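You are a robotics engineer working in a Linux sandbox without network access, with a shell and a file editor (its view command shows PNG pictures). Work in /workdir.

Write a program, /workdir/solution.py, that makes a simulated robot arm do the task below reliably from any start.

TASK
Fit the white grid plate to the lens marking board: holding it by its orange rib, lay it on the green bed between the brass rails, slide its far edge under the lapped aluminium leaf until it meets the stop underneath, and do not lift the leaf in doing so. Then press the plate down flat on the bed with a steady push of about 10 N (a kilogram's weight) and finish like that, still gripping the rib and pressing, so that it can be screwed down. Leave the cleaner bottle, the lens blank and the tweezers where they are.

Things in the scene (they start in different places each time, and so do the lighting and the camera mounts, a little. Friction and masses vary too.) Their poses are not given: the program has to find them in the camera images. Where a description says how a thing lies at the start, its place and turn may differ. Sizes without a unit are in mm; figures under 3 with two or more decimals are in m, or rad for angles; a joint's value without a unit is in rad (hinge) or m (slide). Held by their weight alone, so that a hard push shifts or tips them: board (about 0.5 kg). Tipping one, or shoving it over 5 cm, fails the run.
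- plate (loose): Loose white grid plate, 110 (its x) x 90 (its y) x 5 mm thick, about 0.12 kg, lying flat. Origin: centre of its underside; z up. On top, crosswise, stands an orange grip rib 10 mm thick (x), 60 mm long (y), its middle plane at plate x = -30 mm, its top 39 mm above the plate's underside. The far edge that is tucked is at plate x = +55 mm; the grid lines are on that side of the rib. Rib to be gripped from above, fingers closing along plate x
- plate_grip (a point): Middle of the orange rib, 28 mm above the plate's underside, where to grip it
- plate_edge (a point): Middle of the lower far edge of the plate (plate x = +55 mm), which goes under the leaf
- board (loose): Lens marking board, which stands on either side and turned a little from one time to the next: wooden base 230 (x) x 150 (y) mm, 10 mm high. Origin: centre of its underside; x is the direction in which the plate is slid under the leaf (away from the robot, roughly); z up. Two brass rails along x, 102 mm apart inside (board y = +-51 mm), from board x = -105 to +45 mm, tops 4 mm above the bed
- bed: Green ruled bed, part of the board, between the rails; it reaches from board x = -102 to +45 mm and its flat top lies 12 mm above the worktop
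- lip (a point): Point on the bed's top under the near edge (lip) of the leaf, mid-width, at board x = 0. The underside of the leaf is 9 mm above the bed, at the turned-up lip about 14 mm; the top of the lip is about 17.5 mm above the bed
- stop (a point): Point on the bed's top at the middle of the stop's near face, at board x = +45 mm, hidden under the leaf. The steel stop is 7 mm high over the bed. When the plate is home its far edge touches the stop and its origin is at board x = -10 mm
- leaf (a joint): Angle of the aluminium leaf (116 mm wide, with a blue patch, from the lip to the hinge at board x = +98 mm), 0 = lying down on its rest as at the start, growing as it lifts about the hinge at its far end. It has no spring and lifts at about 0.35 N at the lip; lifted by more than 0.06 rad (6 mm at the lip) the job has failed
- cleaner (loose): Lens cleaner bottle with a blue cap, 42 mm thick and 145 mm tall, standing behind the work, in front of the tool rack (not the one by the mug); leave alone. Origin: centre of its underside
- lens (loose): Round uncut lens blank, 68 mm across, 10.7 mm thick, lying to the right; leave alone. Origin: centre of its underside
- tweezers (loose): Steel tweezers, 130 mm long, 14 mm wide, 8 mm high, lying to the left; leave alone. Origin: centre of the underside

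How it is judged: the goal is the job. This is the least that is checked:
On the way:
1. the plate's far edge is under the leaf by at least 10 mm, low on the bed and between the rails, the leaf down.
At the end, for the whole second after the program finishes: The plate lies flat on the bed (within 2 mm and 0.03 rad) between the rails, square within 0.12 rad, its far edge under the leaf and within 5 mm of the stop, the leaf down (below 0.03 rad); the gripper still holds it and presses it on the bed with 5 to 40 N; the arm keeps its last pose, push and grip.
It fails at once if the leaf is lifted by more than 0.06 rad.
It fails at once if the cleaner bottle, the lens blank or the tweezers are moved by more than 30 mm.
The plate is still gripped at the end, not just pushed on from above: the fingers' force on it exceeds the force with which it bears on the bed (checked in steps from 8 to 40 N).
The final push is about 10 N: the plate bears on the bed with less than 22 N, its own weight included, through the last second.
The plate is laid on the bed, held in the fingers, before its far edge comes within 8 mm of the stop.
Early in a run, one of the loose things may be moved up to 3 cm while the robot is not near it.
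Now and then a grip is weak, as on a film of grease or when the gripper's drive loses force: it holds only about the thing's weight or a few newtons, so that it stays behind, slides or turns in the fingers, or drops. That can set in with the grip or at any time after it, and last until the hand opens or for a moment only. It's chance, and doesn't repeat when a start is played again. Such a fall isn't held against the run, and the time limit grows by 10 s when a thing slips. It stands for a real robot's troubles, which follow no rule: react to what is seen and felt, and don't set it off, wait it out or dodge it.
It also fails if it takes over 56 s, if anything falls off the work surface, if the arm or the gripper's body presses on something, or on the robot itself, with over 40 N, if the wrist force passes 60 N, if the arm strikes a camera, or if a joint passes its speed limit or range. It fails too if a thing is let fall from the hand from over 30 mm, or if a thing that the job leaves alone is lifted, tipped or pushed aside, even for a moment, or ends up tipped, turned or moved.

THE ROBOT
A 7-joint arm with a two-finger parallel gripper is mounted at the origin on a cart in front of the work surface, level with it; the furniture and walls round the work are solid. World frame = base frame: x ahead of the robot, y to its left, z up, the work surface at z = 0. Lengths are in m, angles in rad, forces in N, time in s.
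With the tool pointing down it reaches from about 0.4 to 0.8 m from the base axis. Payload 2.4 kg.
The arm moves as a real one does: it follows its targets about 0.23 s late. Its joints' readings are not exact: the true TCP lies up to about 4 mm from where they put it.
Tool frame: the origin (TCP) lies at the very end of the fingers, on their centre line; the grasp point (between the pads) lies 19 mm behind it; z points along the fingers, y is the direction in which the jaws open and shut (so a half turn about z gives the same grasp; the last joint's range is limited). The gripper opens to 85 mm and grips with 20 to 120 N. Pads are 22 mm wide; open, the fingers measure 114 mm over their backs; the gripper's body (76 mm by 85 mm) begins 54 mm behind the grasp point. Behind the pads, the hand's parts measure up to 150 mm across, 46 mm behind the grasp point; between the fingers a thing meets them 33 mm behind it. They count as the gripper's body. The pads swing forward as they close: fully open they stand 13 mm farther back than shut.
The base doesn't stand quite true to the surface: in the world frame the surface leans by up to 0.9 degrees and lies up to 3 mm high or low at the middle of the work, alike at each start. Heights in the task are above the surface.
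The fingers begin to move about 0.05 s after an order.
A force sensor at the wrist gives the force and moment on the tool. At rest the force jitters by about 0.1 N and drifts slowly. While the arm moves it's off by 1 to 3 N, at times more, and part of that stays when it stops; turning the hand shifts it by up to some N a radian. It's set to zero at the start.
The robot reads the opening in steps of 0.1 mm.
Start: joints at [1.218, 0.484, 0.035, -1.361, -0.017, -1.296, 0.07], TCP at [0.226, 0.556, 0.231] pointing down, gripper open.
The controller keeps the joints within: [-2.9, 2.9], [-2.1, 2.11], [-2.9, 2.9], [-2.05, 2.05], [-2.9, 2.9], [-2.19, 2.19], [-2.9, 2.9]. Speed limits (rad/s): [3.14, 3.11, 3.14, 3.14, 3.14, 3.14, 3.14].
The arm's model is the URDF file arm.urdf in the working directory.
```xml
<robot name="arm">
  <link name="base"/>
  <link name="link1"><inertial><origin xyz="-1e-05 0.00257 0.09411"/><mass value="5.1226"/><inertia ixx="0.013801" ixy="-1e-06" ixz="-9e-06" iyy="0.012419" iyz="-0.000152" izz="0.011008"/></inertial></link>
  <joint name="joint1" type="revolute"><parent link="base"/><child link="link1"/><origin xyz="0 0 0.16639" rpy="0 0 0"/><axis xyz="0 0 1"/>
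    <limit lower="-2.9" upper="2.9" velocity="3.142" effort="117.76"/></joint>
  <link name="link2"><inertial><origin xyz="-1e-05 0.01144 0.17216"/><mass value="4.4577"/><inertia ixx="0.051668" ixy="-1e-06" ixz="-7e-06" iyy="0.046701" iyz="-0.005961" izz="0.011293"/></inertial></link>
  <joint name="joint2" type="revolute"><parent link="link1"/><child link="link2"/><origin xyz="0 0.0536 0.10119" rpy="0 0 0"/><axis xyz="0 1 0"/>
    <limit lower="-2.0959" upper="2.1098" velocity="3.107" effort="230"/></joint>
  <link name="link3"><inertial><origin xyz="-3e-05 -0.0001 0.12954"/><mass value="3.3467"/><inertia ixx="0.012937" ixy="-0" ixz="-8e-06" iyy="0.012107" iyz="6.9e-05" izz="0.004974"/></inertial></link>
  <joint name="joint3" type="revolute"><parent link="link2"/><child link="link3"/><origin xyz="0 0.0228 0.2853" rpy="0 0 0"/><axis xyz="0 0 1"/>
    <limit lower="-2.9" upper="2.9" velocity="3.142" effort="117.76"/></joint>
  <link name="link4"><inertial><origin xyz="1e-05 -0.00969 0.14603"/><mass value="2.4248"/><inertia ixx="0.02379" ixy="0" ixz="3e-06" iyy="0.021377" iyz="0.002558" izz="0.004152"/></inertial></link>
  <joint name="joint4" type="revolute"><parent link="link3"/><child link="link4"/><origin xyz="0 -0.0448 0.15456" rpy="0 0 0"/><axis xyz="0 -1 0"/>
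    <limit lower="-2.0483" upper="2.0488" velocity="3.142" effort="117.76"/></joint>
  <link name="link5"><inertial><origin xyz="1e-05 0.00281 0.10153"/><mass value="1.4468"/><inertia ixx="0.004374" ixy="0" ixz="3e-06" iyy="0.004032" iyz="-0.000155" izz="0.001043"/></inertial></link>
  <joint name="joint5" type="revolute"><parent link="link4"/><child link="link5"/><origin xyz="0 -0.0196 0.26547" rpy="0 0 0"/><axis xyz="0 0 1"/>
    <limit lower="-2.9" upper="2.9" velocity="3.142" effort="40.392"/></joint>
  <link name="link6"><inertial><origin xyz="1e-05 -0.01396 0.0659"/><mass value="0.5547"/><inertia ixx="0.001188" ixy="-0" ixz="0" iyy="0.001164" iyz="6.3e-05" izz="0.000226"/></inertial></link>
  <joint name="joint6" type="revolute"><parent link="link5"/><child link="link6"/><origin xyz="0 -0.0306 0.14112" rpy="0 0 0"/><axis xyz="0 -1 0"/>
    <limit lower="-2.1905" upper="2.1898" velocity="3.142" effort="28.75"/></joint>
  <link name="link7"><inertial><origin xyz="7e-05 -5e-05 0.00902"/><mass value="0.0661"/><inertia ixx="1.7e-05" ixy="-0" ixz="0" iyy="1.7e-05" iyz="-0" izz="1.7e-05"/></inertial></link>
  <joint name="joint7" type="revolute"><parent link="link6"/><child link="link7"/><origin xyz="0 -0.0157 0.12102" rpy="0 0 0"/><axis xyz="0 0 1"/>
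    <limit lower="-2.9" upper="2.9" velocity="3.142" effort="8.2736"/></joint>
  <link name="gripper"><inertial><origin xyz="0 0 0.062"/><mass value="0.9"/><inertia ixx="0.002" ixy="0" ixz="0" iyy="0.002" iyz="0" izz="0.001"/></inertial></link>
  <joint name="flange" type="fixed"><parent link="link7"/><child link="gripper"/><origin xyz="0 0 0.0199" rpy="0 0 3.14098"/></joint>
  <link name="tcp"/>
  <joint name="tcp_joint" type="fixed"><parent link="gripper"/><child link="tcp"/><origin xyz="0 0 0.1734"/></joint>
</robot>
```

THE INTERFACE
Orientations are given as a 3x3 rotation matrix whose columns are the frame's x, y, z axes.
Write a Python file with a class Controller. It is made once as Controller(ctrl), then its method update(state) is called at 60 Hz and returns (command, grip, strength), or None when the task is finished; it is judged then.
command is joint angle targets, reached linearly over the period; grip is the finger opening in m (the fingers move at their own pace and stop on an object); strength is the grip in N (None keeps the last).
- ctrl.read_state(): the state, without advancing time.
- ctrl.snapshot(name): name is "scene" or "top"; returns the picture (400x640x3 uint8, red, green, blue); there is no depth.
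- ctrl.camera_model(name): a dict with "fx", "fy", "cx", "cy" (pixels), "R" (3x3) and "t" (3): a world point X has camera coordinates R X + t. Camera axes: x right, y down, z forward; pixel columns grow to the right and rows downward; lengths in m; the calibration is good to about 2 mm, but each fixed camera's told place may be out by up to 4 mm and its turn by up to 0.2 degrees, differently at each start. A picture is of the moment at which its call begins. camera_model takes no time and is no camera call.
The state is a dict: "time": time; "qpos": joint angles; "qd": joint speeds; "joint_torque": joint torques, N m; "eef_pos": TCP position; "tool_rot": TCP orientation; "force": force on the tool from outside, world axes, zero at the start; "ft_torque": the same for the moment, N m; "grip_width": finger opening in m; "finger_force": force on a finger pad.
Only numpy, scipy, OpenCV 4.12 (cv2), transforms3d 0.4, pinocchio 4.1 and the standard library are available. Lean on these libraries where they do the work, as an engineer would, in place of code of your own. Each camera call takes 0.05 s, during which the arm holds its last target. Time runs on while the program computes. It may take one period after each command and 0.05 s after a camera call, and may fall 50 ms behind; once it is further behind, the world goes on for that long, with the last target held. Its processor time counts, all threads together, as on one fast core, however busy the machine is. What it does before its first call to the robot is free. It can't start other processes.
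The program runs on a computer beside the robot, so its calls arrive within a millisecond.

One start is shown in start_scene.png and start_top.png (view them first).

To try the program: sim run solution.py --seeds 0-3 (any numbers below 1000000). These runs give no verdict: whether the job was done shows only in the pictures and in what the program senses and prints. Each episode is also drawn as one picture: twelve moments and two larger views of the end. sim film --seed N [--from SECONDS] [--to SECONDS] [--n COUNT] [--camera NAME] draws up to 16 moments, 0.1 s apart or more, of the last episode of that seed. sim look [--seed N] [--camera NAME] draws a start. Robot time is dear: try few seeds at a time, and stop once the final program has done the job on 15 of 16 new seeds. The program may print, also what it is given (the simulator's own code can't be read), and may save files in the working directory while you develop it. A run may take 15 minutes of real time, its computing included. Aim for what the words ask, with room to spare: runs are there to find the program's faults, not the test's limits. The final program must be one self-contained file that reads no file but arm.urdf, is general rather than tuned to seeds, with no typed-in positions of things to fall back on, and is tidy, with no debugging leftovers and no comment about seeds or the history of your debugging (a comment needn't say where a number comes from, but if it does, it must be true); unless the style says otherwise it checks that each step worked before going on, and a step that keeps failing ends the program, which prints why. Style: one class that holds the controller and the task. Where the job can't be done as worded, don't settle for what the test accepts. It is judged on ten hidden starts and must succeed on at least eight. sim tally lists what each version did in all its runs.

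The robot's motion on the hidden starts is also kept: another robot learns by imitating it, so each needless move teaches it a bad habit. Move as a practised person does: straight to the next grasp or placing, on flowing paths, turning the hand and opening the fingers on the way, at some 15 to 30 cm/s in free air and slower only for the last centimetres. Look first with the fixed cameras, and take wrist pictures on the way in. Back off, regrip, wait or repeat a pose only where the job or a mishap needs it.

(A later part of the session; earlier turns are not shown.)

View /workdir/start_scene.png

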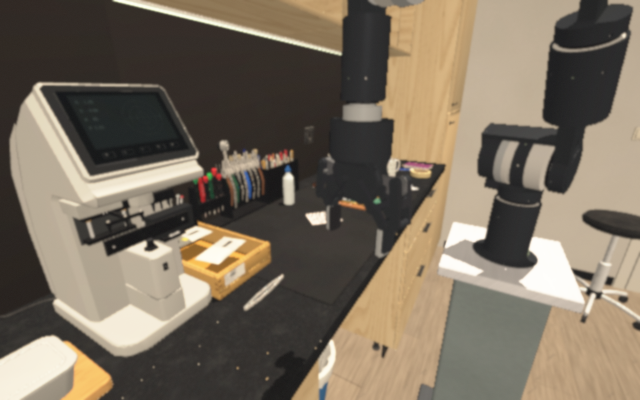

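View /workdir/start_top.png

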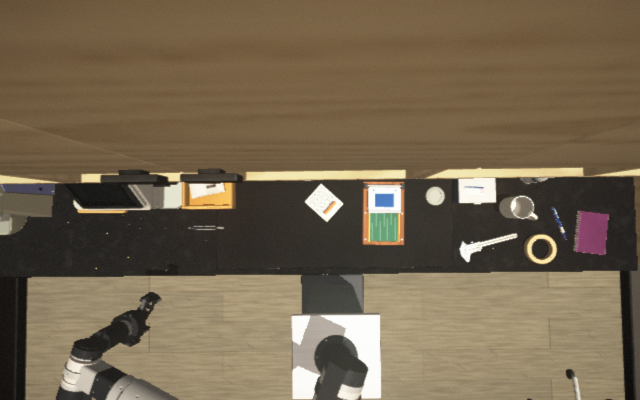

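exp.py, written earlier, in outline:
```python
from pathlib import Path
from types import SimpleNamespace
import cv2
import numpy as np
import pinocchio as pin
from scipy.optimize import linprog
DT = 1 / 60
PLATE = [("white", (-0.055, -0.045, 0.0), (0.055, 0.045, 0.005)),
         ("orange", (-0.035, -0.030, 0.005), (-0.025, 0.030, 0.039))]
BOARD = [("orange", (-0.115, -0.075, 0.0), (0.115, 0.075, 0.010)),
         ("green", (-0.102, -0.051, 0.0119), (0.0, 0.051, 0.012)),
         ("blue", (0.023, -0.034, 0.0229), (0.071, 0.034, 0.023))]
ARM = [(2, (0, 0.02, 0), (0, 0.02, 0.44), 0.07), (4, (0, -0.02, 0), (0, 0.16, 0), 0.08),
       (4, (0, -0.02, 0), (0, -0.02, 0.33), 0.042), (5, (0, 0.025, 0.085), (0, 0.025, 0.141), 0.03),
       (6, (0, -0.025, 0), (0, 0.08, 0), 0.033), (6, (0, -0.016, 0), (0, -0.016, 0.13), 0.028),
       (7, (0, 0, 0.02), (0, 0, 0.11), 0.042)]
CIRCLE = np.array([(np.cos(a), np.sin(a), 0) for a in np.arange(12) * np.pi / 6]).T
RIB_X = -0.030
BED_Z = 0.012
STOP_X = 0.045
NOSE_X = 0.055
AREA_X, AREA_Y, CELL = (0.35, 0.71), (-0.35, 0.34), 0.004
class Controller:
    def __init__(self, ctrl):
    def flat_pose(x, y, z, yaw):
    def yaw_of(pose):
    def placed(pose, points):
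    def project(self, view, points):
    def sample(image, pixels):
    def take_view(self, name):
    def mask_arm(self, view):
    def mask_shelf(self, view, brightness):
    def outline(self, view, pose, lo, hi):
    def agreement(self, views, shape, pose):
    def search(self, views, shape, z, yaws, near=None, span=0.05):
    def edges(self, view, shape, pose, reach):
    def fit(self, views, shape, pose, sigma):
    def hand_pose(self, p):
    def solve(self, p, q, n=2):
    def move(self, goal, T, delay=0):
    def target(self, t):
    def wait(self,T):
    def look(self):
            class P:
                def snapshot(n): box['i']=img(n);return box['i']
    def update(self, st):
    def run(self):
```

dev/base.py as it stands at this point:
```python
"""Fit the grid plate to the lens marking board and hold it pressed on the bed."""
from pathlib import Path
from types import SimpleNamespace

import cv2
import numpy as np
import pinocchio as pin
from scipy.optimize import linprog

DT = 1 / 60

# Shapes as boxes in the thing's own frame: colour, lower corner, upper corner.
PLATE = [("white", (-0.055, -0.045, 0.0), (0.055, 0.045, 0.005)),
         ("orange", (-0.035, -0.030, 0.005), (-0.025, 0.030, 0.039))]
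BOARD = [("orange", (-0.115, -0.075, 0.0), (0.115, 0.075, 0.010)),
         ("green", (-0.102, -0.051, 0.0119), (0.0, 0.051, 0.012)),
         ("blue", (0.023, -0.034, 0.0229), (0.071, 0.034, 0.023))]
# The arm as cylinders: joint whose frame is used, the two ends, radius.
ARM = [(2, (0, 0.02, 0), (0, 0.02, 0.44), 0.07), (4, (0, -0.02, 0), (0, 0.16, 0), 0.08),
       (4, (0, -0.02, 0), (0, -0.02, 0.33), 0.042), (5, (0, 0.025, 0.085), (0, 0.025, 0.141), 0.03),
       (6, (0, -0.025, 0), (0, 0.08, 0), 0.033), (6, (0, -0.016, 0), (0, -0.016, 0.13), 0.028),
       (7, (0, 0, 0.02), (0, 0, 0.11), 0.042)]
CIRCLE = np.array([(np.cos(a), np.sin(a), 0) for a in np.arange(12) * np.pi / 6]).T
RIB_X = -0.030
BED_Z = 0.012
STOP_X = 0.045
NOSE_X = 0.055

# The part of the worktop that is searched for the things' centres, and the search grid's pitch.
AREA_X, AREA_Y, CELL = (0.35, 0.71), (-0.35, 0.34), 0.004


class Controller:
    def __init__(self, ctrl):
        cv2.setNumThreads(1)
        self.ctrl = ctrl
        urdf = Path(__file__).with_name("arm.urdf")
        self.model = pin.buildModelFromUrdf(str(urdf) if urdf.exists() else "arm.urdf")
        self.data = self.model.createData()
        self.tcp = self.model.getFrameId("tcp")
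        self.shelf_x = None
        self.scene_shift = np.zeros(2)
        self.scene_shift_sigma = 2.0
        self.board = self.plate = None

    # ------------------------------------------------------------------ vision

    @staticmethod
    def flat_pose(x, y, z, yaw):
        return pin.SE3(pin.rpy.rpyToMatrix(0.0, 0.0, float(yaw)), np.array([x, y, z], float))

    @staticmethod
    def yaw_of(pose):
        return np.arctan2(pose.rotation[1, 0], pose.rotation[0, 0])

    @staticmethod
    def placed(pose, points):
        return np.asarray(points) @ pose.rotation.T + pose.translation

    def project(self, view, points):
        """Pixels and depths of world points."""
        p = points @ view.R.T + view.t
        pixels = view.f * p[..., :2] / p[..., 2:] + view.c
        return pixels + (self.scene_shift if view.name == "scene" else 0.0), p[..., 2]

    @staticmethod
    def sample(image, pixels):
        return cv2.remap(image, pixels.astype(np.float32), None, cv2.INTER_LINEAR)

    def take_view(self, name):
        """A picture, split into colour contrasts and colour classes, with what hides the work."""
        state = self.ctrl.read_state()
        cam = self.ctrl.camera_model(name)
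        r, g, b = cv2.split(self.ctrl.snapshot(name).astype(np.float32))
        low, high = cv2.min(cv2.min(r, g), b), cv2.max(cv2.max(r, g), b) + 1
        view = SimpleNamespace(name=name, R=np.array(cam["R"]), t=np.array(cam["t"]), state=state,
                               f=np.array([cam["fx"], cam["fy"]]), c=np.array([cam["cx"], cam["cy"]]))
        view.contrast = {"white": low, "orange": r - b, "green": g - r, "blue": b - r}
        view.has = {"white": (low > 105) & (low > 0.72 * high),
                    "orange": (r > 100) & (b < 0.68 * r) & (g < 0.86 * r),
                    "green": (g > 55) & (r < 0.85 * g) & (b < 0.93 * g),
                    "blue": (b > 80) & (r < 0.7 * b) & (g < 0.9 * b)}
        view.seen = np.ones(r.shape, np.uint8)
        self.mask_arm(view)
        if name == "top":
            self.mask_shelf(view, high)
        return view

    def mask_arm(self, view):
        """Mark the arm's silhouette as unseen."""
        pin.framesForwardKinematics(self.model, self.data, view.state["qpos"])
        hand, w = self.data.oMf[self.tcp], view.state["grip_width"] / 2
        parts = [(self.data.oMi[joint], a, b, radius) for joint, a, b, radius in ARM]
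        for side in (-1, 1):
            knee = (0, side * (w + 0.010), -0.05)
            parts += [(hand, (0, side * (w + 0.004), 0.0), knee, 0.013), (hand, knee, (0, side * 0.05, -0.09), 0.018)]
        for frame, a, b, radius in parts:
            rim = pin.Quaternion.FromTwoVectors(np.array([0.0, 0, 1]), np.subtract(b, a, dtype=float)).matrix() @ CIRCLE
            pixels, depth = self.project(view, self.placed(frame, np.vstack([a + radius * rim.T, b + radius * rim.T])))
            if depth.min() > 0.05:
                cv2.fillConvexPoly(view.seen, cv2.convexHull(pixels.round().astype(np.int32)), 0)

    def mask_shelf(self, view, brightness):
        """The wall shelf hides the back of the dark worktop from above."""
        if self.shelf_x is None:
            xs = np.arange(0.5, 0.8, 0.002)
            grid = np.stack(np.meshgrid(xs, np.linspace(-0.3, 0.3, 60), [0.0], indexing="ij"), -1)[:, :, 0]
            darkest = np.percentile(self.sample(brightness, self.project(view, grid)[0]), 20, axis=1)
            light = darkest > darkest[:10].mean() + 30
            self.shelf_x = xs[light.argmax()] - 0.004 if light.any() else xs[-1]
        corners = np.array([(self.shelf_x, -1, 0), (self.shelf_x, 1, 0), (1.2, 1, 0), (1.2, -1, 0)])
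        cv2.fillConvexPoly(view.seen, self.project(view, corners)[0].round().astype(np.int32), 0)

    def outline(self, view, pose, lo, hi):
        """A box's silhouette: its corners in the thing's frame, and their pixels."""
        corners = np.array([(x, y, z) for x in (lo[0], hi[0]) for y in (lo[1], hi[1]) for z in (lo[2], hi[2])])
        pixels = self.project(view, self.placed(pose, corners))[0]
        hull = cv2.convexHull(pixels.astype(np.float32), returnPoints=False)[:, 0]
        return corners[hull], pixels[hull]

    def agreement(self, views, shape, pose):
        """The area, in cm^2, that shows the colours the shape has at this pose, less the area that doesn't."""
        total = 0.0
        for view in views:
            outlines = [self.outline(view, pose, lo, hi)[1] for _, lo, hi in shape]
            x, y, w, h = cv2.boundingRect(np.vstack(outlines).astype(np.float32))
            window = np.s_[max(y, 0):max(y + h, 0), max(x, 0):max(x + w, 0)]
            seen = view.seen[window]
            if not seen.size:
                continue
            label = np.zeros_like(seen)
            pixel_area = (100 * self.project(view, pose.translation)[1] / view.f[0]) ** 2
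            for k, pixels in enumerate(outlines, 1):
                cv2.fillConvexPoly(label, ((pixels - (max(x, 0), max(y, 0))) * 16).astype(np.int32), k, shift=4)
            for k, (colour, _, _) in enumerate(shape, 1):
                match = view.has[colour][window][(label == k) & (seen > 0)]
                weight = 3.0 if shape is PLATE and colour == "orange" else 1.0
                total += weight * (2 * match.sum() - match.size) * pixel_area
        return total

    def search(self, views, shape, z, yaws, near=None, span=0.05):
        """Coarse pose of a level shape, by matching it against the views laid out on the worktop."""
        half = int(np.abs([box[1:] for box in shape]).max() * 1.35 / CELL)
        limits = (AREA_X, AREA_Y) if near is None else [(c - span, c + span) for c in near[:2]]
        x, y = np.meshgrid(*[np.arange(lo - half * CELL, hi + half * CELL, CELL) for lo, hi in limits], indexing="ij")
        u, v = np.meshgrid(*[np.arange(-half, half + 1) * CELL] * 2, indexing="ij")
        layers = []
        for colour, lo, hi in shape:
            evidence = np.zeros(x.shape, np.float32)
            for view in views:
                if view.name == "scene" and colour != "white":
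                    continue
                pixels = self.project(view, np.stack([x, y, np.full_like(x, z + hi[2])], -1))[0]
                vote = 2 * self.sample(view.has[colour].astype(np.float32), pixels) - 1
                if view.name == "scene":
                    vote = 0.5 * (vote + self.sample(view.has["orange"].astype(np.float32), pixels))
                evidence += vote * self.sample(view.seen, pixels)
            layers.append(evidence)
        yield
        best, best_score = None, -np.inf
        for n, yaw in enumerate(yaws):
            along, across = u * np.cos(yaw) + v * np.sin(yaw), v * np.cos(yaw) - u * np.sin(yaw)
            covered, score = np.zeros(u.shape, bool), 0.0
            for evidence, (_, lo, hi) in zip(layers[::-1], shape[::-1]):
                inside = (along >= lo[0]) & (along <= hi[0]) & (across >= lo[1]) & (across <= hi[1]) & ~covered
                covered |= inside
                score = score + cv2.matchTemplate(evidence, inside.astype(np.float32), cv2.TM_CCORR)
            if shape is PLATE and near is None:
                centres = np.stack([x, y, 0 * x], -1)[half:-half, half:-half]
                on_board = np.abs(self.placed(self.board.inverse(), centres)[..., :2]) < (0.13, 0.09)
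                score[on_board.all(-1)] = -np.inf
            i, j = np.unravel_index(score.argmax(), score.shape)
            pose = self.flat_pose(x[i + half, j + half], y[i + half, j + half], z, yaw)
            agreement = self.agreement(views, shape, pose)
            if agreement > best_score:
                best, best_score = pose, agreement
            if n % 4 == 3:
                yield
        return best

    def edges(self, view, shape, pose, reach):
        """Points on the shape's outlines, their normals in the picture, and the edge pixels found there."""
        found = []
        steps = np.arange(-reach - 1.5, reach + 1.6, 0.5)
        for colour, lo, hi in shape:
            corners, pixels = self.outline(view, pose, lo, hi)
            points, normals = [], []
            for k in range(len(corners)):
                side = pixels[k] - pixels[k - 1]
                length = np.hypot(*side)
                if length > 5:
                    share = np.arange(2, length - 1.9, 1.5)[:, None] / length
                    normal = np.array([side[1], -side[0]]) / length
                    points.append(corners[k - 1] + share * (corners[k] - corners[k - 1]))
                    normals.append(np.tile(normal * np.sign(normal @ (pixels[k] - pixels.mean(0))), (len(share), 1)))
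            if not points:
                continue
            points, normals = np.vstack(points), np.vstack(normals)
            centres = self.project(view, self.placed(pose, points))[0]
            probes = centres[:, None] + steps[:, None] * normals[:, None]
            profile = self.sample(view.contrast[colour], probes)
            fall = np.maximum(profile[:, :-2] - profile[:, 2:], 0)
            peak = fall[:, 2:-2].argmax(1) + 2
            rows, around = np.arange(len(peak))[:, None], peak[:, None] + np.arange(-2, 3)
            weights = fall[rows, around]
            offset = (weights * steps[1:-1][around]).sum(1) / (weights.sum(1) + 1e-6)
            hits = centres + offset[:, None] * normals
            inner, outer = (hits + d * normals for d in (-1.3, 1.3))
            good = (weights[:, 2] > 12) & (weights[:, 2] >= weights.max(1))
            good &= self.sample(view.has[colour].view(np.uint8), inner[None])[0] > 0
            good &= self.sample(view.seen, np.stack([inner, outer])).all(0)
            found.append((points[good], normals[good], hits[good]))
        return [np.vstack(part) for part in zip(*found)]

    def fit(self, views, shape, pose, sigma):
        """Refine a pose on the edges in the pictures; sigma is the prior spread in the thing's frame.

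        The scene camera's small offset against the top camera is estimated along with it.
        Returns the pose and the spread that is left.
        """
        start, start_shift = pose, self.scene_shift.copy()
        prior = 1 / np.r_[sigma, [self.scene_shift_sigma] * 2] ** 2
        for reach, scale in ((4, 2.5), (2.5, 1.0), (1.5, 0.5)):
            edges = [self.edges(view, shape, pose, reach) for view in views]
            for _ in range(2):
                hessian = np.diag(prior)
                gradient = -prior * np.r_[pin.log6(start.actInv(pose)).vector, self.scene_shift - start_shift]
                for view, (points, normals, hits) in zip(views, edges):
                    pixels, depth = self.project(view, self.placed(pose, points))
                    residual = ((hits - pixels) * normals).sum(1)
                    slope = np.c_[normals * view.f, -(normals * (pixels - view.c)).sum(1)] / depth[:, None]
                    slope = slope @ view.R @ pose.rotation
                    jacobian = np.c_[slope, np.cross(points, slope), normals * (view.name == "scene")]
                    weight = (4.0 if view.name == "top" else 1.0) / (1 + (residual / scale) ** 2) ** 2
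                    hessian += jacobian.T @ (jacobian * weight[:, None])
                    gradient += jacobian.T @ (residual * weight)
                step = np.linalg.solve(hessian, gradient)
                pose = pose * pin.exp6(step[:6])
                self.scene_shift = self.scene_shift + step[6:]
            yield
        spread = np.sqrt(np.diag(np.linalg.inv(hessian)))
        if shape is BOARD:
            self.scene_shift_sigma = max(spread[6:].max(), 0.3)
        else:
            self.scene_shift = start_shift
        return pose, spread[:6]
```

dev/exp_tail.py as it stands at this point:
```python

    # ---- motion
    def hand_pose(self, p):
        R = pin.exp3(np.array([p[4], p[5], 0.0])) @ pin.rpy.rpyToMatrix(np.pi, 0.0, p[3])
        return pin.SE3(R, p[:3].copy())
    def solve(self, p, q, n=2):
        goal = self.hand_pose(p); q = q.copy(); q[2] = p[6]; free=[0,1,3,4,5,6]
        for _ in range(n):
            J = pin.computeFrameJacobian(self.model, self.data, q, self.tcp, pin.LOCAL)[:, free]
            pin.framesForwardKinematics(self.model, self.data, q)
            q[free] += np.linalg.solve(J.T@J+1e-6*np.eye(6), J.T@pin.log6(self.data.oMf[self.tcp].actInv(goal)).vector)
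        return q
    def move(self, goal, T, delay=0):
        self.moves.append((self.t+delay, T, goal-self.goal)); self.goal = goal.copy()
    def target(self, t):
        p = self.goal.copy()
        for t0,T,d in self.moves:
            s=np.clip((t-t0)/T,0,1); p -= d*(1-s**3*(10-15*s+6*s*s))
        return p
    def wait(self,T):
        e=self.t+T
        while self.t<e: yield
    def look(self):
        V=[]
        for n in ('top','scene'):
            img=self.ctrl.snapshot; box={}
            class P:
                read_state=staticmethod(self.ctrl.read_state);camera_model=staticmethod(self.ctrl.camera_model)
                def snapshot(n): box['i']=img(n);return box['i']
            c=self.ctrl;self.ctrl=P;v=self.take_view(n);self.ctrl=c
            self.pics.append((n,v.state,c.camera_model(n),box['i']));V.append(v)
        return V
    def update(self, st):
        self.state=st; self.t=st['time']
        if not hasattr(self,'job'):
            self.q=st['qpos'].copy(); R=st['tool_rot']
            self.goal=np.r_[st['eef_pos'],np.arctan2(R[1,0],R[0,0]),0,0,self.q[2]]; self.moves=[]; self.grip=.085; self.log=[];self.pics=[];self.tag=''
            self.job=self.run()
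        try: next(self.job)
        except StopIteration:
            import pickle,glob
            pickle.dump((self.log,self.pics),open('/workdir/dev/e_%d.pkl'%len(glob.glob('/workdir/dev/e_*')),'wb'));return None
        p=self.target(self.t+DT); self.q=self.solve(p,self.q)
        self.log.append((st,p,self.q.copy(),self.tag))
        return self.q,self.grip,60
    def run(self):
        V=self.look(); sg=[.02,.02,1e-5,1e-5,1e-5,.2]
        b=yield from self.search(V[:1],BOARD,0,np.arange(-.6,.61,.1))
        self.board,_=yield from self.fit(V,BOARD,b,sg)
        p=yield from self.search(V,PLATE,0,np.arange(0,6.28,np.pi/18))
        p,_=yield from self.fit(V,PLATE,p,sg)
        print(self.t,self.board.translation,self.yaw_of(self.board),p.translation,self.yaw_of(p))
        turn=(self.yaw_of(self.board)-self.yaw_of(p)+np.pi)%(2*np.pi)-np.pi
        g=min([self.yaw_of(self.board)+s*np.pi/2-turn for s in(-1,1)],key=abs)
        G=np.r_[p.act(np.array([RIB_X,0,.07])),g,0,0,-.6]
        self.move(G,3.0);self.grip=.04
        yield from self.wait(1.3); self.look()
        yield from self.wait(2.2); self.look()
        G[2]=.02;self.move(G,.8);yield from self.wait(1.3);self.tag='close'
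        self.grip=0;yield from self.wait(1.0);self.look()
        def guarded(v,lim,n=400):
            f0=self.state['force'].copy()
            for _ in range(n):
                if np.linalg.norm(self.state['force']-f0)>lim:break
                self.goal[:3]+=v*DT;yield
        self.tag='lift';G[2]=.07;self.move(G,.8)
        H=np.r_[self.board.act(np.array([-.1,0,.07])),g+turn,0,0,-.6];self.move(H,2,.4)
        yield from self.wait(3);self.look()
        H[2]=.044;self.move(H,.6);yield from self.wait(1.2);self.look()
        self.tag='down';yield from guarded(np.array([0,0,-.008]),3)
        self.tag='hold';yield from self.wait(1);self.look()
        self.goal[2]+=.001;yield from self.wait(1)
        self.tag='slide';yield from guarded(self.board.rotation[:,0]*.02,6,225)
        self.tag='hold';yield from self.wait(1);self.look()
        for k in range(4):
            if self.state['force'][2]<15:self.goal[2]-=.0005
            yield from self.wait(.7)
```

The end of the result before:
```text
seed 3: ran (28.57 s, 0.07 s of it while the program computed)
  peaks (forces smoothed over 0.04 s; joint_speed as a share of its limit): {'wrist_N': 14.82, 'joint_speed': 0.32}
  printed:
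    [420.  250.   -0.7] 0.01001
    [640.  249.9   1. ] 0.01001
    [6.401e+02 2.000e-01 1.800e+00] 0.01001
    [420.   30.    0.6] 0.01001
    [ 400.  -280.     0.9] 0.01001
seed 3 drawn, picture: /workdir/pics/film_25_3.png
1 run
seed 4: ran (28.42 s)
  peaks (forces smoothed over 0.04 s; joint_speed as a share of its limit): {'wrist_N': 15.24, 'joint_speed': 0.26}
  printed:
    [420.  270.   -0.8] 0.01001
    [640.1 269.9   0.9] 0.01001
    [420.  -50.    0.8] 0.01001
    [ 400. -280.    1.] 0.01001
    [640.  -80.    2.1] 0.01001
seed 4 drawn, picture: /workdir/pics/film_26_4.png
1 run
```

```bash
cd /workdir; python - <<'E'
import numpy as np,sys
P=np.array([[420,250,-.7],[640,250,1],[640,0,1.8],[420,30,.6],[400,-280,.9],[420,270,-.8],[640,270,.9],[420,-50,.8],[400,-280,1],[640,-80,2.1]])/1e3
A=np.c_[np.ones(10),P[:,:2]];x=np.linalg.lstsq(A,P[:,2])[0];print(x,(A@x-P[:,2]).round(4))
sys.path.insert(0,'.');from exp import *
c=Controller(None)
for r,sw in((.47,0),(.65,0),(.44,-.3),(.41,-.6),(.38,-1)):
    print(r,sw,c.solve(np.array([r,0,.03,0,0,0,sw]),np.array([-sw,.5,0,-1.8,0,-.8,0]),20).round(2))
E
rm exp*.py
cat > solution.py <<'E'
"""Fit the grid plate to the lens marking board and hold it pressed on the bed.

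The task is a generator that runs one step per control period. All poses are in the
worktop's frame. The plate and the board are found by fitting box models to the two fixed
cameras' pictures; the bed, the stop and the final push are found by feel.
"""
from collections import deque
from pathlib import Path
from types import SimpleNamespace

import cv2
import numpy as np
import pinocchio as pin
from scipy.optimize import linprog

DT = 1 / 60

# The worktop in the base frame, measured by touching it with the fingertips.
WORKTOP = pin.SE3(pin.rpy.rpyToMatrix(-0.0032, -0.0062, 0.0), np.array([0.0, 0.0, -0.0023]))

# Shapes as boxes in the thing's own frame: colour, lower corner, upper corner.
PLATE = [("white", (-0.055, -0.045, 0.0), (0.055, 0.045, 0.005)),
         ("orange", (-0.035, -0.030, 0.005), (-0.025, 0.030, 0.039))]
BOARD = [("orange", (-0.115, -0.075, 0.0), (0.115, 0.075, 0.010)),
         ("green", (-0.102, -0.051, 0.0119), (0.0, 0.051, 0.012)),
         ("blue", (0.023, -0.034, 0.0229), (0.071, 0.034, 0.023))]
# What a fallen plate can rest on: board x from, x to, |y| from, |y| to, height.
BOARD_RELIEF = [(-0.115, 0.115, 0.0, 0.075, 0.010), (-0.102, 0.045, 0.0, 0.051, 0.012),
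                (-0.105, 0.045, 0.051, 0.058, 0.016), (0.010, 0.105, 0.0, 0.058, 0.027)]
BED_Z = 0.012
HOME_X = -0.010         # board x of the plate's origin when it meets the stop
LAY_X = -0.066          # the same where it is laid down, its far edge clear of the lip

# The arm as cylinders: joint whose frame is used, the two ends, radius.
ARM = [(2, (0, 0.02, 0), (0, 0.02, 0.44), 0.07), (4, (0, -0.02, 0), (0, 0.16, 0), 0.08),
       (4, (0, -0.02, 0), (0, -0.02, 0.33), 0.042), (5, (0, 0.025, 0.085), (0, 0.025, 0.141), 0.03),
       (6, (0, -0.025, 0), (0, 0.08, 0), 0.033), (6, (0, -0.016, 0), (0, -0.016, 0.13), 0.028),
       (7, (0, 0, 0.02), (0, 0, 0.11), 0.042)]
CIRCLE = np.array([(np.cos(a), np.sin(a), 0) for a in np.arange(12) * np.pi / 6])
FLIP = np.diag([1.0, -1.0, -1.0])
SENSOR = np.array([0.0, 0.0, -0.1734])  # the force sensor in the tool frame
WRIST_RISE = 0.047      # height of the wrist over the shoulder when the TCP is on the worktop
MIN_REACH = 0.451       # least distance from shoulder to wrist that the elbow allows ...
SWIVEL_REACH = 0.085    # ... and how much less per radian of elbow swivel (joint 3)

# The part of the worktop that is searched for the things' centres, and the search grid's pitch.
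AREA_X, AREA_Y, CELL = (0.35, 0.71), (-0.35, 0.34), 0.004
# Prior spreads for a pose fit: along x, y, z and about x, y, z of the thing.
LYING = (0.02, 0.02, 1e-5, 1e-5, 1e-5, 0.2)
UNMOVED = (0.001, 0.001, 1e-5, 1e-5, 1e-5, 0.01)
PROPPED = (0.01, 0.01, 0.002, 0.03, 0.03, 0.1)
IN_HAND = (0.005, 0.005, 0.008, 0.04, 0.005, 0.01)

SPEED, TURN_RATE, RAMP = 0.28, 1.7, 0.6
LEAD = 0.11             # leading the targets by their rate cancels the smooth part of the arm's lag
GRIP_POINT = np.array([-0.030, 0.0, 0.011])     # the TCP in the plate's frame
HOVER = 0.06            # height of the open hand over that point on the way in
CARRY_Z = 0.052         # height of the carried plate
OPENING, STRENGTH = 0.05, 50.0
SLIDE_FORCE, PRESS_FORCE = 3.0, 11.0            # on the bed, the plate's weight included
ATTEMPTS = 6


class Controller:
    def __init__(self, ctrl):
        cv2.setNumThreads(1)
        self.ctrl = ctrl
        urdf = Path(__file__).with_name("arm.urdf")
        self.model = pin.buildModelFromUrdf(str(urdf) if urdf.exists() else "arm.urdf")
        self.data = self.model.createData()
        self.tcp = self.model.getFrameId("tcp")

        self.shelf_x = None
        self.scene_shift, self.scene_shift_sigma = np.zeros(2), 2.0
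        self.board = self.plate = None
        self.held = None            # the plate in the tool frame, while it is gripped
        self.laid_z = None          # the hand's height at touchdown, while the plate is on the bed
        self.jammed = False
        self.force_limit = np.inf

        self.wrenches, self.tare = deque(maxlen=24), np.zeros(6)
        self.sense(ctrl.read_state())
        self.q = np.array(self.state["qpos"])
        # The hand's path is its goal (x, y, z, roll, pitch, yaw, elbow swivel) less what is
        # still to come of the strokes that lead there; strokes may overlap.
        self.goal = np.r_[self.hand.translation, pin.rpy.matrixToRpy(self.hand.rotation @ FLIP), self.q[2]]
        self.strokes, self.drift, self.ahead = [], np.zeros(7), 0.0
        self.grip = self.state["grip_width"]
        self.job = self.task()

    def update(self, state):
        self.sense(state)
        self.drift = np.zeros(7)
        mishap = self.mishap()
        try:
            self.job.throw(RuntimeError(mishap)) if mishap else next(self.job)
        except StopIteration:
            return None
        except RuntimeError as error:
            print(f"Giving up: {error}.")
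            return None
        self.goal = self.goal + self.drift * DT
        now, soon = (self.path(self.time + self.ahead + n * DT) for n in (1, 2))
        self.q = self.joints_for(now + LEAD * ((soon - now) / DT + self.drift))
        return self.q, self.grip, STRENGTH

    # ------------------------------------------------------------------ the task

    def task(self):
        for attempt in range(ATTEMPTS):
            try:
                if attempt:
                    yield from self.recover()
                else:
                    yield from self.survey()
                if self.held is None:
                    yield from self.pick()
                if self.jammed or not self.between_rails():
                    yield from self.carry()
                yield from self.lay()
                yield from self.slide()
                yield from self.press()
                print(f"Plate home and pressed with {self.load()[2]:.1f} N at {self.time:.1f} s.")
                return
            except RuntimeError as error:
                print(f"At {self.time:.1f} s: {error}.")
                self.halt()
        raise RuntimeError(f"no success in {ATTEMPTS} attempts")

    def survey(self):
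        views = yield from self.look("top", "scene")
        guess = yield from self.search(views[:1], BOARD, np.arange(-0.6, 0.61, 0.1))
        board, _ = yield from self.fit(views, BOARD, guess, LYING)
        if self.agreement(views[:1], BOARD, board) < 30:
            raise RuntimeError("the board is not to be seen")
        self.board = board
        yield from self.find_plate(views)

    def pick(self):
        """Reach for the rib, keeping an eye on the plate on the way, and grip it."""
        self.grip, self.force_limit = OPENING, 20.0
        self.move(self.grasp_goal(HOVER))
        if self.plate_evidence < 85:
            yield from self.wait(self.time_left() - 1.6)
            views = yield from self.look("top", "scene")
            yield from self.track_board(views)
            yield from self.find_plate(views)
            self.move(self.grasp_goal(HOVER), at_least=self.time_left())
        if self.time_left() > 1.0:
            yield from self.wait(self.time_left() - 0.85)
            views = yield from self.look("top", "scene")
            self.plate = yield from self.track(views, PLATE, self.plate)
            self.move(self.grasp_goal(HOVER), at_least=self.time_left())
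        yield from self.wait(self.time_left() - 0.45)
        self.move(self.grasp_goal(0.0), at_least=0.9)
        yield from self.wait(self.time_left() + 0.05)
        yield from self.close_hand(self.plate)

    def close_hand(self, plate):
        """Grip the rib, and look again at the board while the fingers close."""
        self.grip, self.force_limit = 0.0, np.inf
        deadline = self.time + 1.0
        yield from self.track_board((yield from self.look("top", "scene")))
        while self.state["finger_force"] < 0.7 * STRENGTH and self.time < deadline:
            yield
        if not 0.006 < self.state["grip_width"] < 0.013:
            raise RuntimeError("the fingers did not close on the rib")
        if self.state["finger_force"] < 0.7 * STRENGTH:
            raise RuntimeError("the grip is weak")
        self.held = self.hand.actInv(plate)

    def carry(self):
        """Take the plate to just above the bed, correcting for how it lies in the fingers."""
        yield from self.draw_out()
        self.laid_z, self.jammed = None, False
        rise = max(CARRY_Z - self.held_plate().translation[2], 0.02)
        self.move(self.goal + rise * np.eye(7)[2], at_least=0.7)
        yield from self.wait(0.35)
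        self.force_limit = 12.0
        self.move(self.bed_goal(LAY_X, CARRY_Z))
        for lead in (0.95, 0.3):
            yield from self.wait(self.time_left() - lead)
            yield from self.track_held((yield from self.look("top", "scene")))
            self.move(self.bed_goal(LAY_X, CARRY_Z if lead > 0.5 else 0.034), at_least=max(self.time_left(), 0.5))
        yield from self.wait(self.time_left() - 0.25)

    def draw_out(self):
        """Pull the plate back if its edge is under the leaf, so that lifting it is safe."""
        pose = self.board.actInv(self.held_plate())
        x, y, z = self.placed(pose, self.underside()).T
        under = (x > -0.005) & (np.abs(y) < 0.06) & (z < 0.018)
        if under.any():
            back = -(x[under].max() + 0.01) * self.board.rotation[:, 0]
            self.move(self.goal + np.r_[back[:2], 0.001, np.zeros(4)], at_least=1.0)
            yield from self.wait(self.time_left())

    def lay(self):
        if self.laid_z is None:
            yield from self.touch_down(BED_Z)
            self.laid_z = self.hand.translation[2]
            if self.laid_z > BED_Z + GRIP_POINT[2] + 0.003:
                raise RuntimeError("the plate touched down too high")
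        yield from self.settle(SLIDE_FORCE, tolerance=np.inf, duration=0.1)

    def touch_down(self, height):
        """Lower the plate, slowing as it nears the given height, until it is felt to land."""
        self.force_limit, speed = np.inf, 0.0
        while True:
            gap = self.placed(self.held_plate(), self.underside())[:, 2].min() - height
            recent = np.array(self.wrenches)
            self.tare = np.median(recent[:-5], axis=0)
            if recent[-2:, 2].mean() - self.tare[2] > (0.7 if gap < 0.004 else 2.5):
                self.halt()
                return
            if gap < -0.018:
                raise RuntimeError("the plate found nothing to rest on")
            speed = min(speed + 0.2 * DT, np.clip(2.5 * (gap - 0.0005), 0.004, 0.04))
            self.drift[2] = -speed
            yield

    def slide(self):
        """Slide the plate along the bed, bearing lightly on it, until the stop is felt."""
        along, speed, drags = self.board.rotation[:, 0], 0.0, deque(maxlen=30)
        deadline = self.time + 8.0
        while self.time < deadline:
            self.check_grip()
            to_go = HOME_X - self.board.actInv(self.held_plate()).translation[0]
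            force = self.load(3)[:3]
            drag = -force @ along - 0.3 * max(force[2], 0.0)
            drags.append(drag)
            if to_go < 0.005 and drag > max(np.median(drags), 0.0) + 1.5 or drag > 6.0:
                self.halt(axes=[0, 1])
                if to_go < 0.005:
                    return
                break
            if to_go < -0.008:
                break
            speed = min(speed + 0.12 * DT, np.clip(3.0 * (to_go - 0.002), 0.005, 0.045))
            self.drift[:3] = speed * along
            self.bear(SLIDE_FORCE)
            yield
        self.jammed = True
        raise RuntimeError("the plate did not slide home to the stop")

    def press(self):
        yield from self.settle(PRESS_FORCE, tolerance=1.5, duration=0.5)
        if abs(self.board.actInv(self.held_plate()).translation[0] - HOME_X) > 0.008:
            raise RuntimeError("the plate has left the stop")

    def settle(self, force, tolerance, duration):
        """Bear on the bed, rocking the plate flat if it rests on an edge, until both are steady."""
        start, steady_since, tilt = self.time, self.time, np.zeros(3)
        while self.time - steady_since < duration:
            self.check_grip()
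            load, plate = self.load(6), self.held_plate()
            if abs(load[2] - force) > min(tolerance / 2, 1.0):
                self.bear(force)
            off_centre = np.zeros(3)
            if load[2] > 1.5:
                moment = load[3:] + np.cross(self.hand.act(SENSOR) - plate.translation, load[:3])
                centre = plate.rotation.T @ np.cross([0, 0, 1], moment) / load[2]
                off_centre = centre - np.clip(centre, (-0.045, -0.03, -1), (0.04, 0.03, 1))
                spin = plate.rotation @ np.cross(np.clip(3 * off_centre, -0.03, 0.03), [0, 0, 1])
                pivot = plate.act(centre - off_centre)
                self.drift[:3] += np.cross(spin, self.hand.translation - pivot)
                self.drift[3:5] = (pin.rpy.rpyToMatrix(0.0, 0.0, -self.goal[5]) @ spin)[:2]
                tilt += spin * DT
            if load[2] < 1.5 or abs(load[2] - force) > tolerance or np.abs(off_centre).max() > 0.003:
                steady_since = self.time
            if np.linalg.norm(tilt) > 0.025 or self.time - start > 7.0:
                raise RuntimeError("the plate does not settle flat on the bed")
            yield

    def bear(self, force):
        """Move the hand up or down so that the plate bears on the bed with this force."""
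        load = self.load(3)[2]
        self.drift[2] = np.clip(0.00022 * (load - force), -0.002, 0.004) if load > 0.7 else -0.002

    def check_grip(self):
        if self.state["finger_force"] < 0.6 * STRENGTH:
            raise RuntimeError("the grip has gone weak")
        if self.hand.translation[2] < self.laid_z - 0.0025:
            raise RuntimeError("the rib slides in the fingers")

    def mishap(self):
        """What has gone wrong in this period, if anything."""
        if self.held is not None and self.state["grip_width"] < 0.004:
            self.plate, self.held, self.laid_z = self.held_plate(), None, None
            return "the plate has left the fingers"
        if np.linalg.norm(np.array(self.wrenches)[-2:, :3].mean(0)) > self.force_limit:
            return "the hand has run into something"
        return None

    def recover(self):
        """Get back to a state from which the task can go on."""
        if self.board is None or self.plate is None:
            yield from self.survey()
        elif self.laid_z is not None:
            yield from self.regrip()
        else:
            if self.held is not None:
                yield from self.touch_down(self.resting_pose(self.held_plate()).translation[2])
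                self.plate, self.held = self.held_plate(), None
            yield from self.find_again()

    def regrip(self):
        """Let the plate lie on the bed and take a fresh grip on its rib."""
        plate = self.held_plate()
        self.plate = self.flat_pose(*plate.translation[:2], BED_Z, self.yaw_of(plate))
        grasp = self.hand.rotation @ FLIP
        self.held, self.laid_z, self.grip = None, None, 0.025
        yield from self.wait(0.3)
        goal = self.goal.copy()
        goal[2:5] = BED_Z + GRIP_POINT[2], 0.0, 0.0
        self.move(goal, at_least=0.5)
        yield from self.wait(self.time_left() + 0.2)
        self.tare = np.mean(np.array(self.wrenches)[-6:], axis=0) - np.eye(6)[2] * 1.2
        yield from self.close_hand(self.plate)
        self.laid_z = self.hand.translation[2]
        yield from self.track_held((yield from self.look("top", "scene")))

    def find_again(self):
        """Lift the open hand clear and find the plate, stepping aside if the arm hides it."""
        self.grip = OPENING
        yield from self.wait(0.2)
        clear = self.goal.copy()
        clear[2:5] = max(clear[2], GRIP_POINT[2] + HOVER + 0.02), 0.0, 0.0
        self.move(clear)
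        yield from self.wait(self.time_left() + 0.1)
        views = yield from self.look("scene")
        stayed = self.agreement(views, PLATE, self.plate) > 25
        if not stayed or self.resting_pose(self.plate).translation[2] > 0.001:
            x, y = self.plate.translation[:2]
            side = y + (0.2 if -0.12 < y < 0.2 else -0.2 if y < 0 else 0.14)
            clear[:3] = max(min(x - 0.1, 0.45), 0.3), side, 0.13
            clear[6] = self.swivel_for(clear)
            self.move(clear)
            yield from self.wait(self.time_left())
            views = yield from self.look("top", "scene")
            yield from self.track_board(views)
            yield from self.find_plate(views, near=self.plate.translation)

    # ------------------------------------------------------------------ geometry

    @staticmethod
    def flat_pose(x, y, z, yaw):
        return pin.SE3(pin.rpy.rpyToMatrix(0.0, 0.0, float(yaw)), np.array([x, y, z], float))

    @staticmethod
    def yaw_of(pose):
        return np.arctan2(pose.rotation[1, 0], pose.rotation[0, 0])

    @staticmethod
    def placed(pose, points):
        return np.asarray(points) @ pose.rotation.T + pose.translation

    @staticmethod
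    def underside():
        x, y = np.meshgrid(np.linspace(-0.055, 0.055, 23), np.linspace(-0.045, 0.045, 19))
        return np.c_[x.ravel(), y.ravel(), np.zeros(x.size)]

    def held_plate(self):
        return self.hand * self.held

    def between_rails(self):
        pose = self.board.actInv(self.held_plate())
        x, y, z = pose.translation
        return LAY_X - 0.008 < x < 0.0 and abs(y) < 0.005 and z < BED_Z + 0.002 and abs(self.yaw_of(pose)) < 0.05

    def resting_pose(self, pose):
        """How the plate lies at this place: as low as the worktop and the board let it."""
        level, points = self.flat_pose(*pose.translation[:2], 0.0, self.yaw_of(pose)), self.underside()
        x, y, _ = self.placed(self.board.actInv(level), points).T
        floor = np.max([z * ((x0 < x) & (x < x1) & (y0 <= np.abs(y)) & (np.abs(y) < y1))
                        for x0, x1, y0, y1, z in BOARD_RELIEF], axis=0)
        if not floor.any():
            return level
        points[:, 2] = 1.0
        slope_x, slope_y, z = linprog([-0.005, 0, 1], A_ub=-points, b_ub=-floor, bounds=(None, None)).x
        return level * pin.SE3(pin.exp3(np.array([slope_y, -slope_x, 0.0])), np.array([0, 0, z]))

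    def grasp_goal(self, height):
        """The hand over the rib, the way round that needs least turning to there and on to the bed."""
        options = []
        for turn in (-np.pi / 2, np.pi / 2):
            grasp = pin.SE3(pin.rpy.rpyToMatrix(np.pi, 0.0, turn), GRIP_POINT + (0, 0, height))
            goal = self.goal_for(self.plate * grasp, self.goal[5])
            laid = self.goal_for(self.board * self.flat_pose(LAY_X, 0, BED_Z, 0) * grasp, goal[5])
            options.append((0.5 * abs(goal[5] - self.goal[5]) + abs(laid[5] - goal[5]), goal))
        goal = min(options, key=lambda option: option[0])[1]
        goal[6] = self.swivel_for(self.plate.act(GRIP_POINT))
        return goal

    def bed_goal(self, x, z):
        """The hand holding the plate level and square over the middle of the bed."""
        goal = self.goal_for(self.board * self.flat_pose(x, 0, z, 0) * self.held.inverse(), self.goal[5])
        goal[6] = self.swivel_for(np.r_[goal[:2], BED_Z + GRIP_POINT[2]])
        return goal

    def goal_for(self, hand, near_yaw):
        """Path coordinates of a hand pose, with the nearest yaw that the last joint can reach."""
        goal = np.r_[hand.translation, pin.rpy.matrixToRpy(hand.rotation @ FLIP), self.swivel_for(hand.translation)]
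        middle = np.arctan2(goal[1], goal[0]) + 0.07
        yaws = goal[5] + 2 * np.pi * np.array([-1, 0, 1])
        goal[5] = yaws[np.argmin(np.abs(yaws - near_yaw) + 100 * np.maximum(np.abs(yaws - middle) - 2.7, 0))]
        return goal

    @staticmethod
    def swivel_for(point):
        reach = np.linalg.norm([point[0], point[1], point[2] + WRIST_RISE])
        return np.clip((reach - MIN_REACH - 0.01) / SWIVEL_REACH, -1.15, 0.0)

    # ------------------------------------------------------------------ motion and feel

    def sense(self, state):
        self.state, self.time = state, state["time"]
        self.hand = WORKTOP.actInv(pin.SE3(np.array(state["tool_rot"]), np.array(state["eef_pos"])))
        self.wrenches.append(np.r_[state["force"], state["ft_torque"]])

    def load(self, samples=6):
        """Force and moment from the plate's contacts."""
        return np.array(self.wrenches)[-samples:].mean(0) - self.tare

    def wait(self, seconds):
        end = self.time + seconds
        while self.time < end:
            yield

    def move(self, goal, at_least=0.4):
        step = goal - self.goal
        cruise = max(np.linalg.norm(step[:3]) / SPEED, np.linalg.norm(step[3:6]) / TURN_RATE, abs(step[6]) / 0.7)
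        duration = cruise + min(RAMP, np.sqrt(cruise * RAMP))
        self.strokes.append((self.time, max(duration, at_least), step))
        self.goal = goal.copy()

    def time_left(self):
        return max([start + duration - self.time for start, duration, _ in self.strokes] + [0.0])

    def path(self, time):
        """The strokes' sum; each one has a steady speed between two cosine ramps."""
        point = self.goal.copy()
        for start, duration, step in self.strokes:
            ramp = min(RAMP, duration / 2)
            t = np.clip([time - start, time - start - duration + ramp], 0.0, duration)
            ramped = np.minimum(t, ramp)
            covered = t - ramped / 2 - ramp / (2 * np.pi) * np.sin(np.pi * ramped / ramp)
            point -= step * (1 - (covered[0] - covered[1]) / (duration - ramp))
        return point

    def halt(self, axes=(0, 1, 2)):
        """Drop the strokes and stop where the hand is."""
        self.goal, self.strokes, self.force_limit = self.path(self.time), [], np.inf
        self.goal[list(axes)] = self.hand.translation[list(axes)]

    def joints_for(self, point):
        """Inverse kinematics; a path that passes too near the base is bent round it."""
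        position, radius = point[:3].copy(), np.hypot(point[0], point[1])
        least = np.sqrt(max((MIN_REACH + SWIVEL_REACH * point[6]) ** 2 - (point[2] + WRIST_RISE) ** 2, 0.0))
        position[:2] *= (max(radius, least) + max(0.008 - abs(radius - least), 0.0) ** 2 / 0.032) / radius
        goal = WORKTOP * pin.SE3(pin.rpy.rpyToMatrix(point[3:6]) @ FLIP, position)
        q, free = self.q.copy(), [0, 1, 3, 4, 5, 6]
        q[2] = point[6]
        for _ in range(3):
            jacobian = pin.computeFrameJacobian(self.model, self.data, q, self.tcp, pin.LOCAL)[:, free]
            pin.framesForwardKinematics(self.model, self.data, q)
            error = pin.log6(self.data.oMf[self.tcp].actInv(goal)).vector
            q[free] += np.linalg.solve(jacobian.T @ jacobian + 1e-5 * np.eye(6), jacobian.T @ error)
        q = np.clip(q, self.model.lowerPositionLimit + 0.01, self.model.upperPositionLimit - 0.01)
        stride = np.abs(q - self.q).max() / (2.6 * (max(self.time - self.commanded_at, DT)))
        self.commanded_at = self.time
        return self.q + (q - self.q) / max(stride, 1.0)

    # ------------------------------------------------------------------ vision

    def look(self, *names):
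        """Take pictures. The target is held during each, so it is first put half a pause ahead."""
        views = []
        for name in names:
            self.ahead = 0.025
            yield
            self.ahead = 0.0
            views.append(self.take_view(name))
            self.sense(self.ctrl.read_state())
            yield
        return views

    def find_plate(self, views, near=None):
        guess = yield from self.search(views, PLATE, np.arange(36) * np.pi / 18, near, span=0.15)
        plate, _ = yield from self.fit(views, PLATE, guess, LYING)
        if self.resting_pose(plate).translation[2] > 0.001:
            for _ in range(2):
                plate, _ = yield from self.fit(views, PLATE, self.resting_pose(plate), PROPPED)
        self.plate_evidence = self.agreement(views, PLATE, plate)
        if self.plate_evidence < 10:
            raise RuntimeError("the plate is not to be seen")
        self.plate = plate

    def track(self, views, shape, pose):
        """A thing's pose brought up to date, in case it has been moved."""
        yaws = self.yaw_of(pose) + np.arange(-3, 4) * 0.1
        guess = yield from self.search(views, shape, yaws, pose.translation, span=0.045)
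        moved = self.agreement(views, shape, guess) > self.agreement(views, shape, pose) + 5
        pose, _ = yield from self.fit(views, shape, *((guess, LYING) if moved else (pose, UNMOVED)))
        return pose

    def track_board(self, views):
        self.board = yield from self.track(views, BOARD, self.board)

    def track_held(self, views):
        """Measure how the plate lies in the hand, and the board in what the plate leaves free."""
        in_hand = [SimpleNamespace(**{**vars(view), "camera": view.camera * view.hand, "seen": view.seen.copy()})
                   for view in views]
        guesses = [self.held * self.flat_pose(0, y, z, 0) for z in (0, -0.008, -0.016) for y in (0, -0.008, 0.008)]
        guess = max(guesses, key=lambda pose: self.agreement(in_hand, PLATE, pose))
        yield
        seen, _ = yield from self.fit(in_hand, PLATE, guess, IN_HAND)
        change = pin.log6(self.held.actInv(seen)).vector
        if abs(change[2]) < 0.005 or self.laid_z is not None:
            change[2] = 0.0
        change[3:5] = 0.0
        self.held = self.held * pin.exp6(change)
        for view in views:
            pixels = self.outline(view, view.hand * seen, (-0.062, -0.052, 0.0), (0.062, 0.052, 0.005))[1]
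            cv2.fillConvexPoly(view.seen, pixels.round().astype(np.int32), 0)
        yield from self.track_board(views)

E
python - <<'E'
s=open('/workdir/dev/base.py').read()
v=s[s.index("    def project(self"):]
v=v.replace("p = points @ view.R.T + view.t","p = self.placed(view.camera, points)")
v=v.replace("""        state = self.ctrl.read_state()
        cam =""","""        cam =""")
v=v.replace("""view = SimpleNamespace(name=name, R=np.array(cam["R"]), t=np.array(cam["t"]), state=state,
""","""view = SimpleNamespace(name=name, camera=pin.SE3(np.array(cam["R"]), np.array(cam["t"])) * WORKTOP, hand=self.hand,
""")
v=v.replace('view.state[','self.state[').replace("slope @ view.R @","slope @ view.camera.rotation @")
v=v.replace("self.placed(frame, np.vstack([a + radius * rim.T, b + radius * rim.T])))","self.placed(WORKTOP.actInv(frame), np.vstack([a + rim, b + rim])))")
v=v.replace("rim = pin.Quaternion.FromTwoVectors(np.array([0.0, 0, 1]), np.subtract(b, a, dtype=float)).matrix() @ CIRCLE","axis = pin.Quaternion.FromTwoVectors(np.array([0.0, 0, 1]), np.subtract(b, a, dtype=float))\n            rim = radius * CIRCLE @ axis.matrix().T")
v=v.replace("def search(self, views, shape, z, yaws, near=None, span=0.05)","def search(self, views, shape, yaws, near=None, span=0.0)").replace("z + hi[2]","hi[2]").replace("y[i + half, j + half], z, yaw)","y[i + half, j + half], 0.0, yaw)")
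v=v.replace("(low > 105)","(low > 90)")
v=v.replace("""            inner, outer = (hits + d * normals for d in (-1.3, 1.3))
""","""            flanks = np.stack([hits - 1.3 * normals, hits + 2.0 * normals])
            inside, outside = self.sample(view.has[colour].view(np.uint8), flanks) > 0
""").replace("""            good &= self.sample(view.has[colour].view(np.uint8), inner[None])[0] > 0
            good &= self.sample(view.seen, np.stack([inner, outer])).all(0)
""","""            good &= inside & ~outside & self.sample(view.seen, flanks).all(0)
""")
t=open('/workdir/solution.py').read()+v
t=t.replace("self.q = np.array(self.state[\"qpos\"])","self.q, self.commanded_at = np.array(self.state[\"qpos\"]), self.time").replace("        self.board = self.plate = None\n","        self.board = self.plate = None\n        self.plate_evidence = 0.0\n")
open('/workdir/solution.py','w').write(t)
E
cat > dev/harness.py <<'E'


import pickle as _pk, glob as _gl, time as _tm
_Base = Controller
class Controller(_Base):
    def __init__(s, ctrl):
        s.log, s.pics, s.notes, s.slow = [], [], [], 0
        class P:
            read_state=staticmethod(ctrl.read_state);camera_model=staticmethod(ctrl.camera_model)
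            def snapshot(n):
                im=ctrl.snapshot(n);s.pics.append((n,s.state,ctrl.camera_model(n),im));return im
        super().__init__(P)
    def stack(s):
        g,n=s.job,[]
        while g is not None and hasattr(g,'gi_code'): n.append(g.gi_code.co_name);g=g.gi_yieldfrom
        return n
    def fit(s,views,shape,pose,sigma):
        p,sp=yield from super().fit(views,shape,pose,sigma)
        s.notes.append(dict(t=s.time,k=len(s.pics),shape='P' if shape is PLATE else 'B',held=sigma is IN_HAND,pose=p.homogeneous,start=pose.homogeneous,shift=s.scene_shift.copy(),sp=sp))
        return p,sp
    def track(s,views,shape,pose):
        p=yield from super().track(views,shape,pose)
        d=np.linalg.norm(p.translation-pose.translation)
        if d>.002: print('  moved',s.time,'P' if shape is PLATE else 'B',((p.translation-pose.translation)*1e3).round(1),round(s.yaw_of(pose.actInv(p)),3))
        return p
    def track_held(s,views):
        h=s.held;k=len(s.notes);yield from super().track_held(views);n=s.notes[k]
        print('  held %.1f'%s.time,(pin.log6(h.actInv(pin.SE3(n['pose']))).vector*1e3).round(1),(n['sp'][:4]*1e3).round(1))
    def inject(s,out): return out
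    def update(s, st):
        t0=_tm.process_time();k=len(s.pics);out=super().update(st)
        if k==len(s.pics):s.slow=max(s.slow,_tm.process_time()-t0)
        if out is not None:
            n=s.stack();p=s.path(s.time+DT);s.log.append((st,np.r_[WORKTOP.act(p[:3]),p[5],p[3:5],p[6]],s.q.copy(),n[1] if len(n)>1 else ''));s.end=None
            if n[1:2]==['press'] and s.log[-2][3]=='slide':print('  stop at',(s.board.actInv(s.held_plate()).translation*1e3).round(1),'laid %.1f'%(s.laid_z*1e3))
            return s.inject(out)
        b=s.board;extra=[]
        for n in('top','scene'):s.ctrl.snapshot(n)
        f='/workdir/dev/r_%03d.pkl'%len(_gl.glob('/workdir/dev/r_*'))
        _pk.dump((s.log,s.pics,s.notes),open(f,'wb'));print(f,'slow %.3f'%s.slow,'F',s.load().round(2))
E
cat > dev/go <<'E'
#!/bin/bash
cd /workdir; cat solution.py dev/harness.py $2 > logged.py; sim run logged.py --seeds $1
E
chmod +x dev/go; dev/go 3
```

```text
[-0.00260233  0.00692724 -0.0033947 ] [ 0.0002 -0.      0.     -0.0004  0.0002  0.0002  0.     -0.0003  0.0001
  0.    ]
0.47 0 [ 0.07  0.49  0.   -1.95 -0.   -0.7   0.07]
0.65 0 [ 0.05  0.8   0.   -1.38 -0.   -0.97  0.05]
0.44 -0.3 [ 0.32  0.52 -0.3  -1.96  0.23 -0.69 -0.12]
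0.41 -0.6 [ 0.56  0.6  -0.6  -1.97  0.51 -0.72 -0.35]
0.38 -1 [ 0.81  0.84 -1.   -1.97  0.94 -0.89 -0.71]
seed 3: ran (27.17 s, 0.29 s of it while the program computed)
  peaks (forces smoothed over 0.04 s; joint_speed as a share of its limit): {'wrist_N': 3.39, 'joint_speed': 0.31}
  printed:
    At 4.6 s: the fingers did not close on the rib.
      moved 6.8083 P [-2.8  5.9 -0. ] -0.163
    At 8.9 s: the fingers did not close on the rib.
      moved 11.0583 P [-1.4  7.1 -0. ] -0.168
    At 13.2 s: the fingers did not close on the rib.
    At 17.4 s: the fingers did not close on the rib.
    At 21.5 s: the fingers did not close on the rib.
    At 25.7 s: the fingers did not close on the rib.
    Giving up: no success in 6 attempts.
    /workdir/dev/r_000.pkl slow 0.061 F [ 0.07 -0.16  0.13  0.02  0.02 -0.01]
seed 3 drawn, picture: /workdir/pics/film_27_3.png
1 run
```

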